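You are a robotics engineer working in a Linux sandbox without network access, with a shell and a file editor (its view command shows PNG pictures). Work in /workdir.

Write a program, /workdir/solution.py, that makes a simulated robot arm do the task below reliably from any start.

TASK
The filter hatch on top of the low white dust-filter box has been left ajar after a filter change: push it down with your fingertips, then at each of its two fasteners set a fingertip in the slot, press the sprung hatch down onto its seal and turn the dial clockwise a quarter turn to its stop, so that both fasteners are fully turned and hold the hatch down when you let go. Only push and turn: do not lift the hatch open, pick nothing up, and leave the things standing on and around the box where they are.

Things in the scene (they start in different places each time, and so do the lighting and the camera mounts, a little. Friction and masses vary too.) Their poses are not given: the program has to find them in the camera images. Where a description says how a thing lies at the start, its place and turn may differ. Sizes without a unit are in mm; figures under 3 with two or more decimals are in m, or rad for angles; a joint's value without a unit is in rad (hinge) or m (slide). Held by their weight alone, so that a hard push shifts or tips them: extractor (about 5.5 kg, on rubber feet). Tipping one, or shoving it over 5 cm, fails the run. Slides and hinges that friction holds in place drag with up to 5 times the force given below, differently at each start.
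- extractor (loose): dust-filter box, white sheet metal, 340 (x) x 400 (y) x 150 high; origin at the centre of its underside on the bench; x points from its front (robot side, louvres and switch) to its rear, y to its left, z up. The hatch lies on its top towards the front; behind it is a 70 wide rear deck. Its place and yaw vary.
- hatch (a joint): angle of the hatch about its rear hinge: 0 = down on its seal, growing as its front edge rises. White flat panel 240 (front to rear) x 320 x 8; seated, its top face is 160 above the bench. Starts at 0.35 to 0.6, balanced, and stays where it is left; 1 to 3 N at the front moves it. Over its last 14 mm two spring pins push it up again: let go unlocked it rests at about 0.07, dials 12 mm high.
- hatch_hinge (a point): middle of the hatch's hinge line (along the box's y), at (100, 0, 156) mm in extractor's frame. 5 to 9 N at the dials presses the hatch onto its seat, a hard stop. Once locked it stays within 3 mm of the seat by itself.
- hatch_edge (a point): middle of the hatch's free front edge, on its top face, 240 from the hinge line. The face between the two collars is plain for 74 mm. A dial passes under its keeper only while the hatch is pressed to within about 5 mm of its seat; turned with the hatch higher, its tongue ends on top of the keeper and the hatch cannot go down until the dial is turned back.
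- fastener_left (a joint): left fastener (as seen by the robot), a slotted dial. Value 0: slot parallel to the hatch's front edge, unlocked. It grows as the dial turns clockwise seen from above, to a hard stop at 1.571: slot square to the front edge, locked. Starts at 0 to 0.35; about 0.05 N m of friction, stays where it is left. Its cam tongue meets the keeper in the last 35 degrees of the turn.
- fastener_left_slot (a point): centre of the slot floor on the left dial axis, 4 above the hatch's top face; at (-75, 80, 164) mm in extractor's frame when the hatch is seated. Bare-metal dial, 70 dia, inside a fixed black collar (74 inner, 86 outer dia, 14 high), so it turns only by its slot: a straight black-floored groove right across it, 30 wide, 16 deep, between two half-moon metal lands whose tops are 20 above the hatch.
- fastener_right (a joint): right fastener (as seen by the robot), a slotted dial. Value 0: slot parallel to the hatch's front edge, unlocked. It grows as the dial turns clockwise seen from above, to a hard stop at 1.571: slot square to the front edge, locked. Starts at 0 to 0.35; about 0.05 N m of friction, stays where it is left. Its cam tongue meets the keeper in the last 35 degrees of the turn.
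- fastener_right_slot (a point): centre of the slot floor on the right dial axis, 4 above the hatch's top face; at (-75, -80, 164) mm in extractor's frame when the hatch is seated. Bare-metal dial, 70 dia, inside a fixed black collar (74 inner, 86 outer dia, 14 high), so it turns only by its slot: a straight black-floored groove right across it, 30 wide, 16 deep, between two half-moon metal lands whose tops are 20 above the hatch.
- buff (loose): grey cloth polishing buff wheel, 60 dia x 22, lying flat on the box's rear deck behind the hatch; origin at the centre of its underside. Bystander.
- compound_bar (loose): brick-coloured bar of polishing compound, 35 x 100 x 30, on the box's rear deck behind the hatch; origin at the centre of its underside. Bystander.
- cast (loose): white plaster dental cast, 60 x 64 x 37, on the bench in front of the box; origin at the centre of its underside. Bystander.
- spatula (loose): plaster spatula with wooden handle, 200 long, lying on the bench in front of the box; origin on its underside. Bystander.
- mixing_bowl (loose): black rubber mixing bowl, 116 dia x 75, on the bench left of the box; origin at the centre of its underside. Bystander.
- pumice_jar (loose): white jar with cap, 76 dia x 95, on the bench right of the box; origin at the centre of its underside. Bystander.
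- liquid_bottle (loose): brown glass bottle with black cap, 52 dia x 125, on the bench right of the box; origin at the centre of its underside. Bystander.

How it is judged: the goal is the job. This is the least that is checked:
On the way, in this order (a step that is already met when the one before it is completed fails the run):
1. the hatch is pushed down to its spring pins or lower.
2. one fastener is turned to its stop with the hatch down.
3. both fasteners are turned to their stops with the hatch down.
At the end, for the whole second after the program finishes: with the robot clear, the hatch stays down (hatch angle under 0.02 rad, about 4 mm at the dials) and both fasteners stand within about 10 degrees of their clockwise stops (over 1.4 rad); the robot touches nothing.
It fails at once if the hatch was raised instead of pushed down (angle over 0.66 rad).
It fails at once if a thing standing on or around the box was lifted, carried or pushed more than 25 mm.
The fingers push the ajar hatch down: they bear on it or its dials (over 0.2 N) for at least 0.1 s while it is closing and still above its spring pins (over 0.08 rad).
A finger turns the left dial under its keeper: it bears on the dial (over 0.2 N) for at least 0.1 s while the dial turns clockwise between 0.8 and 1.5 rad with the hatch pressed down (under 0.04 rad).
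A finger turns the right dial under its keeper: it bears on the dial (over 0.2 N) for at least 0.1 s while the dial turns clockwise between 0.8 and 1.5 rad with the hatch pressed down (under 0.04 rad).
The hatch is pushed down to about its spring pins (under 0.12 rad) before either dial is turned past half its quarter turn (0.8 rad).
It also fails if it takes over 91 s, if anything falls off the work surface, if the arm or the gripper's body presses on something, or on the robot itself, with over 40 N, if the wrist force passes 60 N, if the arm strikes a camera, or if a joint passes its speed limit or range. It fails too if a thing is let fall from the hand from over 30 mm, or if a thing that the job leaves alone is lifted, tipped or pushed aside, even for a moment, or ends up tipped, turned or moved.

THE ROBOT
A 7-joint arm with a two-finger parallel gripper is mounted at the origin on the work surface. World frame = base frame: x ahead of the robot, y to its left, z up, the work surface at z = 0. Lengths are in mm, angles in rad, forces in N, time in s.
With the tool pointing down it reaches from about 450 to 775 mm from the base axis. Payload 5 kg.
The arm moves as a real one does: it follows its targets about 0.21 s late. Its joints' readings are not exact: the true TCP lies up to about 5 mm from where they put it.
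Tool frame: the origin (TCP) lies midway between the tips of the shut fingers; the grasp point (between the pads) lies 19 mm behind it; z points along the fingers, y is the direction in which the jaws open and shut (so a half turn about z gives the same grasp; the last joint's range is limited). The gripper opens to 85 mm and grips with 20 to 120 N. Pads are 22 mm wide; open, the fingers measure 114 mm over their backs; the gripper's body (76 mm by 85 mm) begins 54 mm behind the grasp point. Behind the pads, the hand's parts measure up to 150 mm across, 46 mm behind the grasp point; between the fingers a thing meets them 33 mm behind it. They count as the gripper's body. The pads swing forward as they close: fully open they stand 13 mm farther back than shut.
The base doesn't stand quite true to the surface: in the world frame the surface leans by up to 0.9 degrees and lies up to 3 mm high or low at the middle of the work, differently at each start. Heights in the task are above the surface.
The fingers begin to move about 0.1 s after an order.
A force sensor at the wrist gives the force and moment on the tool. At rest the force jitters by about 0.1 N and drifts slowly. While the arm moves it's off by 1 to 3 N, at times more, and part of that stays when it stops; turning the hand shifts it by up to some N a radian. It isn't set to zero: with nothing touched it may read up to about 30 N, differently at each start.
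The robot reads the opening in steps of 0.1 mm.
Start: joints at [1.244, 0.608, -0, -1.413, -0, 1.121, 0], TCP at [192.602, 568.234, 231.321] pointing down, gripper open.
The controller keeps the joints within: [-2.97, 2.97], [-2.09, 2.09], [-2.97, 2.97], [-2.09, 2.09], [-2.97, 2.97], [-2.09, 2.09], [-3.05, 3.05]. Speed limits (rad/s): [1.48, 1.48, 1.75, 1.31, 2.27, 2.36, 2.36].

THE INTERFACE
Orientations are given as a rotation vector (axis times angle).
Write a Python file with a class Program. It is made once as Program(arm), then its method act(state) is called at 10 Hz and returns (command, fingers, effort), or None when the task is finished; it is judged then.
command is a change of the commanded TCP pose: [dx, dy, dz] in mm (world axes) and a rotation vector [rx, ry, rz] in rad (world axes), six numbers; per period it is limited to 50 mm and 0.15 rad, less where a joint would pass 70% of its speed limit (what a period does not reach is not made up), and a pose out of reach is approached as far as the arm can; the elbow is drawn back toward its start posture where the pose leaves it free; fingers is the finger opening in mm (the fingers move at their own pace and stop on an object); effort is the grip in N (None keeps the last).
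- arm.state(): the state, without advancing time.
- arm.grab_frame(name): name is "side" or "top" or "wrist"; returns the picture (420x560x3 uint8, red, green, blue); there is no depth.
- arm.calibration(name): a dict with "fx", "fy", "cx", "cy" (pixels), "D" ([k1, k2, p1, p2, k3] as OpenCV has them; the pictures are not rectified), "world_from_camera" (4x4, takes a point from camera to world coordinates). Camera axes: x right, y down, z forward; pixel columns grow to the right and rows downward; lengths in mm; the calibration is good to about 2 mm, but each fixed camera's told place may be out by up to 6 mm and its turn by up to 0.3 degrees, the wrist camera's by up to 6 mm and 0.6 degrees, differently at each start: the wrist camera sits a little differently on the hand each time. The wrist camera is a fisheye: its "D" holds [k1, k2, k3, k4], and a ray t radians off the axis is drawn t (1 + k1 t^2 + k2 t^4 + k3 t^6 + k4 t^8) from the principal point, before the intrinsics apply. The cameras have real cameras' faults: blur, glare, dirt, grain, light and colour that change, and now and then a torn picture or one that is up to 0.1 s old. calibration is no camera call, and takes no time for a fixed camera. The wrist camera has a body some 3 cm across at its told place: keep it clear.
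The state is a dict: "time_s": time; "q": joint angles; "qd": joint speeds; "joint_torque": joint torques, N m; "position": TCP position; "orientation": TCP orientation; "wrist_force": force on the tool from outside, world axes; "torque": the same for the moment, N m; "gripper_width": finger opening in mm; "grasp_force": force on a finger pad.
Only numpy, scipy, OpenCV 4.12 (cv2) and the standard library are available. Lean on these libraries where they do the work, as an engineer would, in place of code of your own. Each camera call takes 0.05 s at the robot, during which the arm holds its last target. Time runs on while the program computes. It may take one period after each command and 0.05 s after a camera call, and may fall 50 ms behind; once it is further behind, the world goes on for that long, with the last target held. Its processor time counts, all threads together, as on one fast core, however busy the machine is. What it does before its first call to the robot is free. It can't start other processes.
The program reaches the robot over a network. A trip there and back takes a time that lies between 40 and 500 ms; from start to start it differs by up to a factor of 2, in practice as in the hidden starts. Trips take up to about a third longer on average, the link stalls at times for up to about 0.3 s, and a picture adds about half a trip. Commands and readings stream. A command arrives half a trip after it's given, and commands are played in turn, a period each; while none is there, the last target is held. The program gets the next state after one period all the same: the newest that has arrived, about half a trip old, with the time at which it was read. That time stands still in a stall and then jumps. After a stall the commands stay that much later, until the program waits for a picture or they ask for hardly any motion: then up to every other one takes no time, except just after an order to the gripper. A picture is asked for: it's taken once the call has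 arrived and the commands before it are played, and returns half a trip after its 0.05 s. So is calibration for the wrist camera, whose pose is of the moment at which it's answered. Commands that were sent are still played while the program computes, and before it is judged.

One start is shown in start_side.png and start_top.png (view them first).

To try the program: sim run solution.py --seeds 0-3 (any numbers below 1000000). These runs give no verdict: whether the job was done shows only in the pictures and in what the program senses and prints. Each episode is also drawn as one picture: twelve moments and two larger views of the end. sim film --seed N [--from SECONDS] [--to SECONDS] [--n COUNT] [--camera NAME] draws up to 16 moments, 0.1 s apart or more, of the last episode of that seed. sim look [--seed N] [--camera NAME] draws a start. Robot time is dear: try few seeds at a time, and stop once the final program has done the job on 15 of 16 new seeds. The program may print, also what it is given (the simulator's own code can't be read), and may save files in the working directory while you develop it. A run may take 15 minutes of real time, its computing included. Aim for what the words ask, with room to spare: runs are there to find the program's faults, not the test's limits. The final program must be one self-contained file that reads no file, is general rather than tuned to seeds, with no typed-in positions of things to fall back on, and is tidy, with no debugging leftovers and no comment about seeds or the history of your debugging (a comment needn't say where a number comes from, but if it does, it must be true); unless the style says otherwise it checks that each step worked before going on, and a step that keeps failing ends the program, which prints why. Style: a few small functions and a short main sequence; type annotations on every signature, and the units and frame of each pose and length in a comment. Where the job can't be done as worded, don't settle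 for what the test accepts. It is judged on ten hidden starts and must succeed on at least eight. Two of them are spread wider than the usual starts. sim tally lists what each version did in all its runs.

View /workdir/start_side.png

View /workdir/start_top.png

```bash
cd /workdir; ls -la; sim --help; sim run --help; sim look --help; sim film --help; nproc; python3 -V
```

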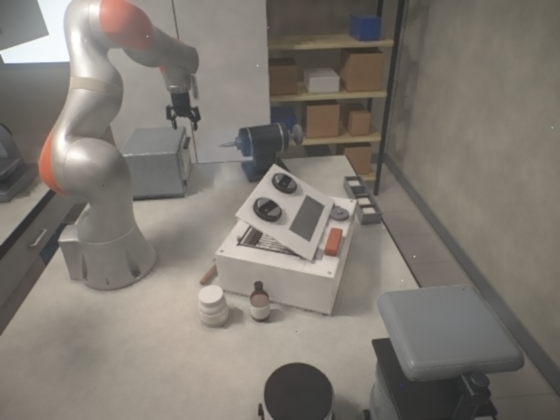

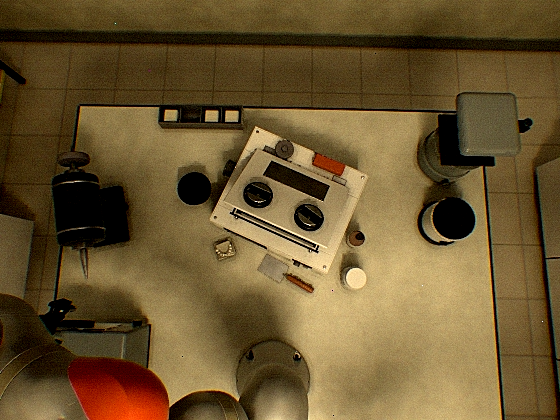

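```text
total 684
drwxr-xr-x  3 agent agent   4096 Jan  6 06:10 .
drwxr-xr-x 23 root  root    4096 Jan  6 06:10 ..
drwxr-xr-x  2 agent agent   4096 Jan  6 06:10 pics
-rw-r--r--  1 agent agent 228967 Jan  1  1970 start_side.png
-rw-r--r--  1 agent agent 457050 Jan  1  1970 start_top.png
usage: sim [-h] {run,look,film,tally} ...

positional arguments:
  {run,look,film,tally}

options:
  -h, --help            show this help message and exit
usage: sim run [-h] [--seeds SEEDS] [--film] program

positional arguments:
  program

options:
  -h, --help     show this help message and exit
  --seeds SEEDS
  --film
usage: sim look [-h] [--seed SEED] [--camera CAMERA]

options:
  -h, --help       show this help message and exit
  --seed SEED
  --camera CAMERA
usage: sim film [-h] [--seed SEED] [--from START] [--to STOP] [--n N]
                [--camera CAMERA]

options:
  -h, --help       show this help message and exit
  --seed SEED
  --from START
  --to STOP
  --n N
  --camera CAMERA
4
Python 3.13.15
```

```bash
cd /workdir; for s in 0 1 2 3 4 5; do sim look --seed $s --camera top; done; sim look --seed 0 --camera wrist; sim look --seed 0; ls pics; sim tally; python3 -c "import cv2,scipy,numpy;print(cv2.__version__)"; python3 -c "import matplotlib"
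```

```text
picture: /workdir/pics/look_1.png
picture: /workdir/pics/look_2.png
picture: /workdir/pics/look_3.png
picture: /workdir/pics/look_4.png
picture: /workdir/pics/look_5.png
picture: /workdir/pics/look_6.png
picture: /workdir/pics/look_7.png
picture: /workdir/pics/look_8.png
look_1.png
look_2.png
look_3.png
look_4.png
look_5.png
look_6.png
look_7.png
look_8.png
no runs yet
4.12.0
Traceback (most recent call last):
  File "<string>", line 1, in <module>
    import matplotlib
ModuleNotFoundError: No module named 'matplotlib'
```

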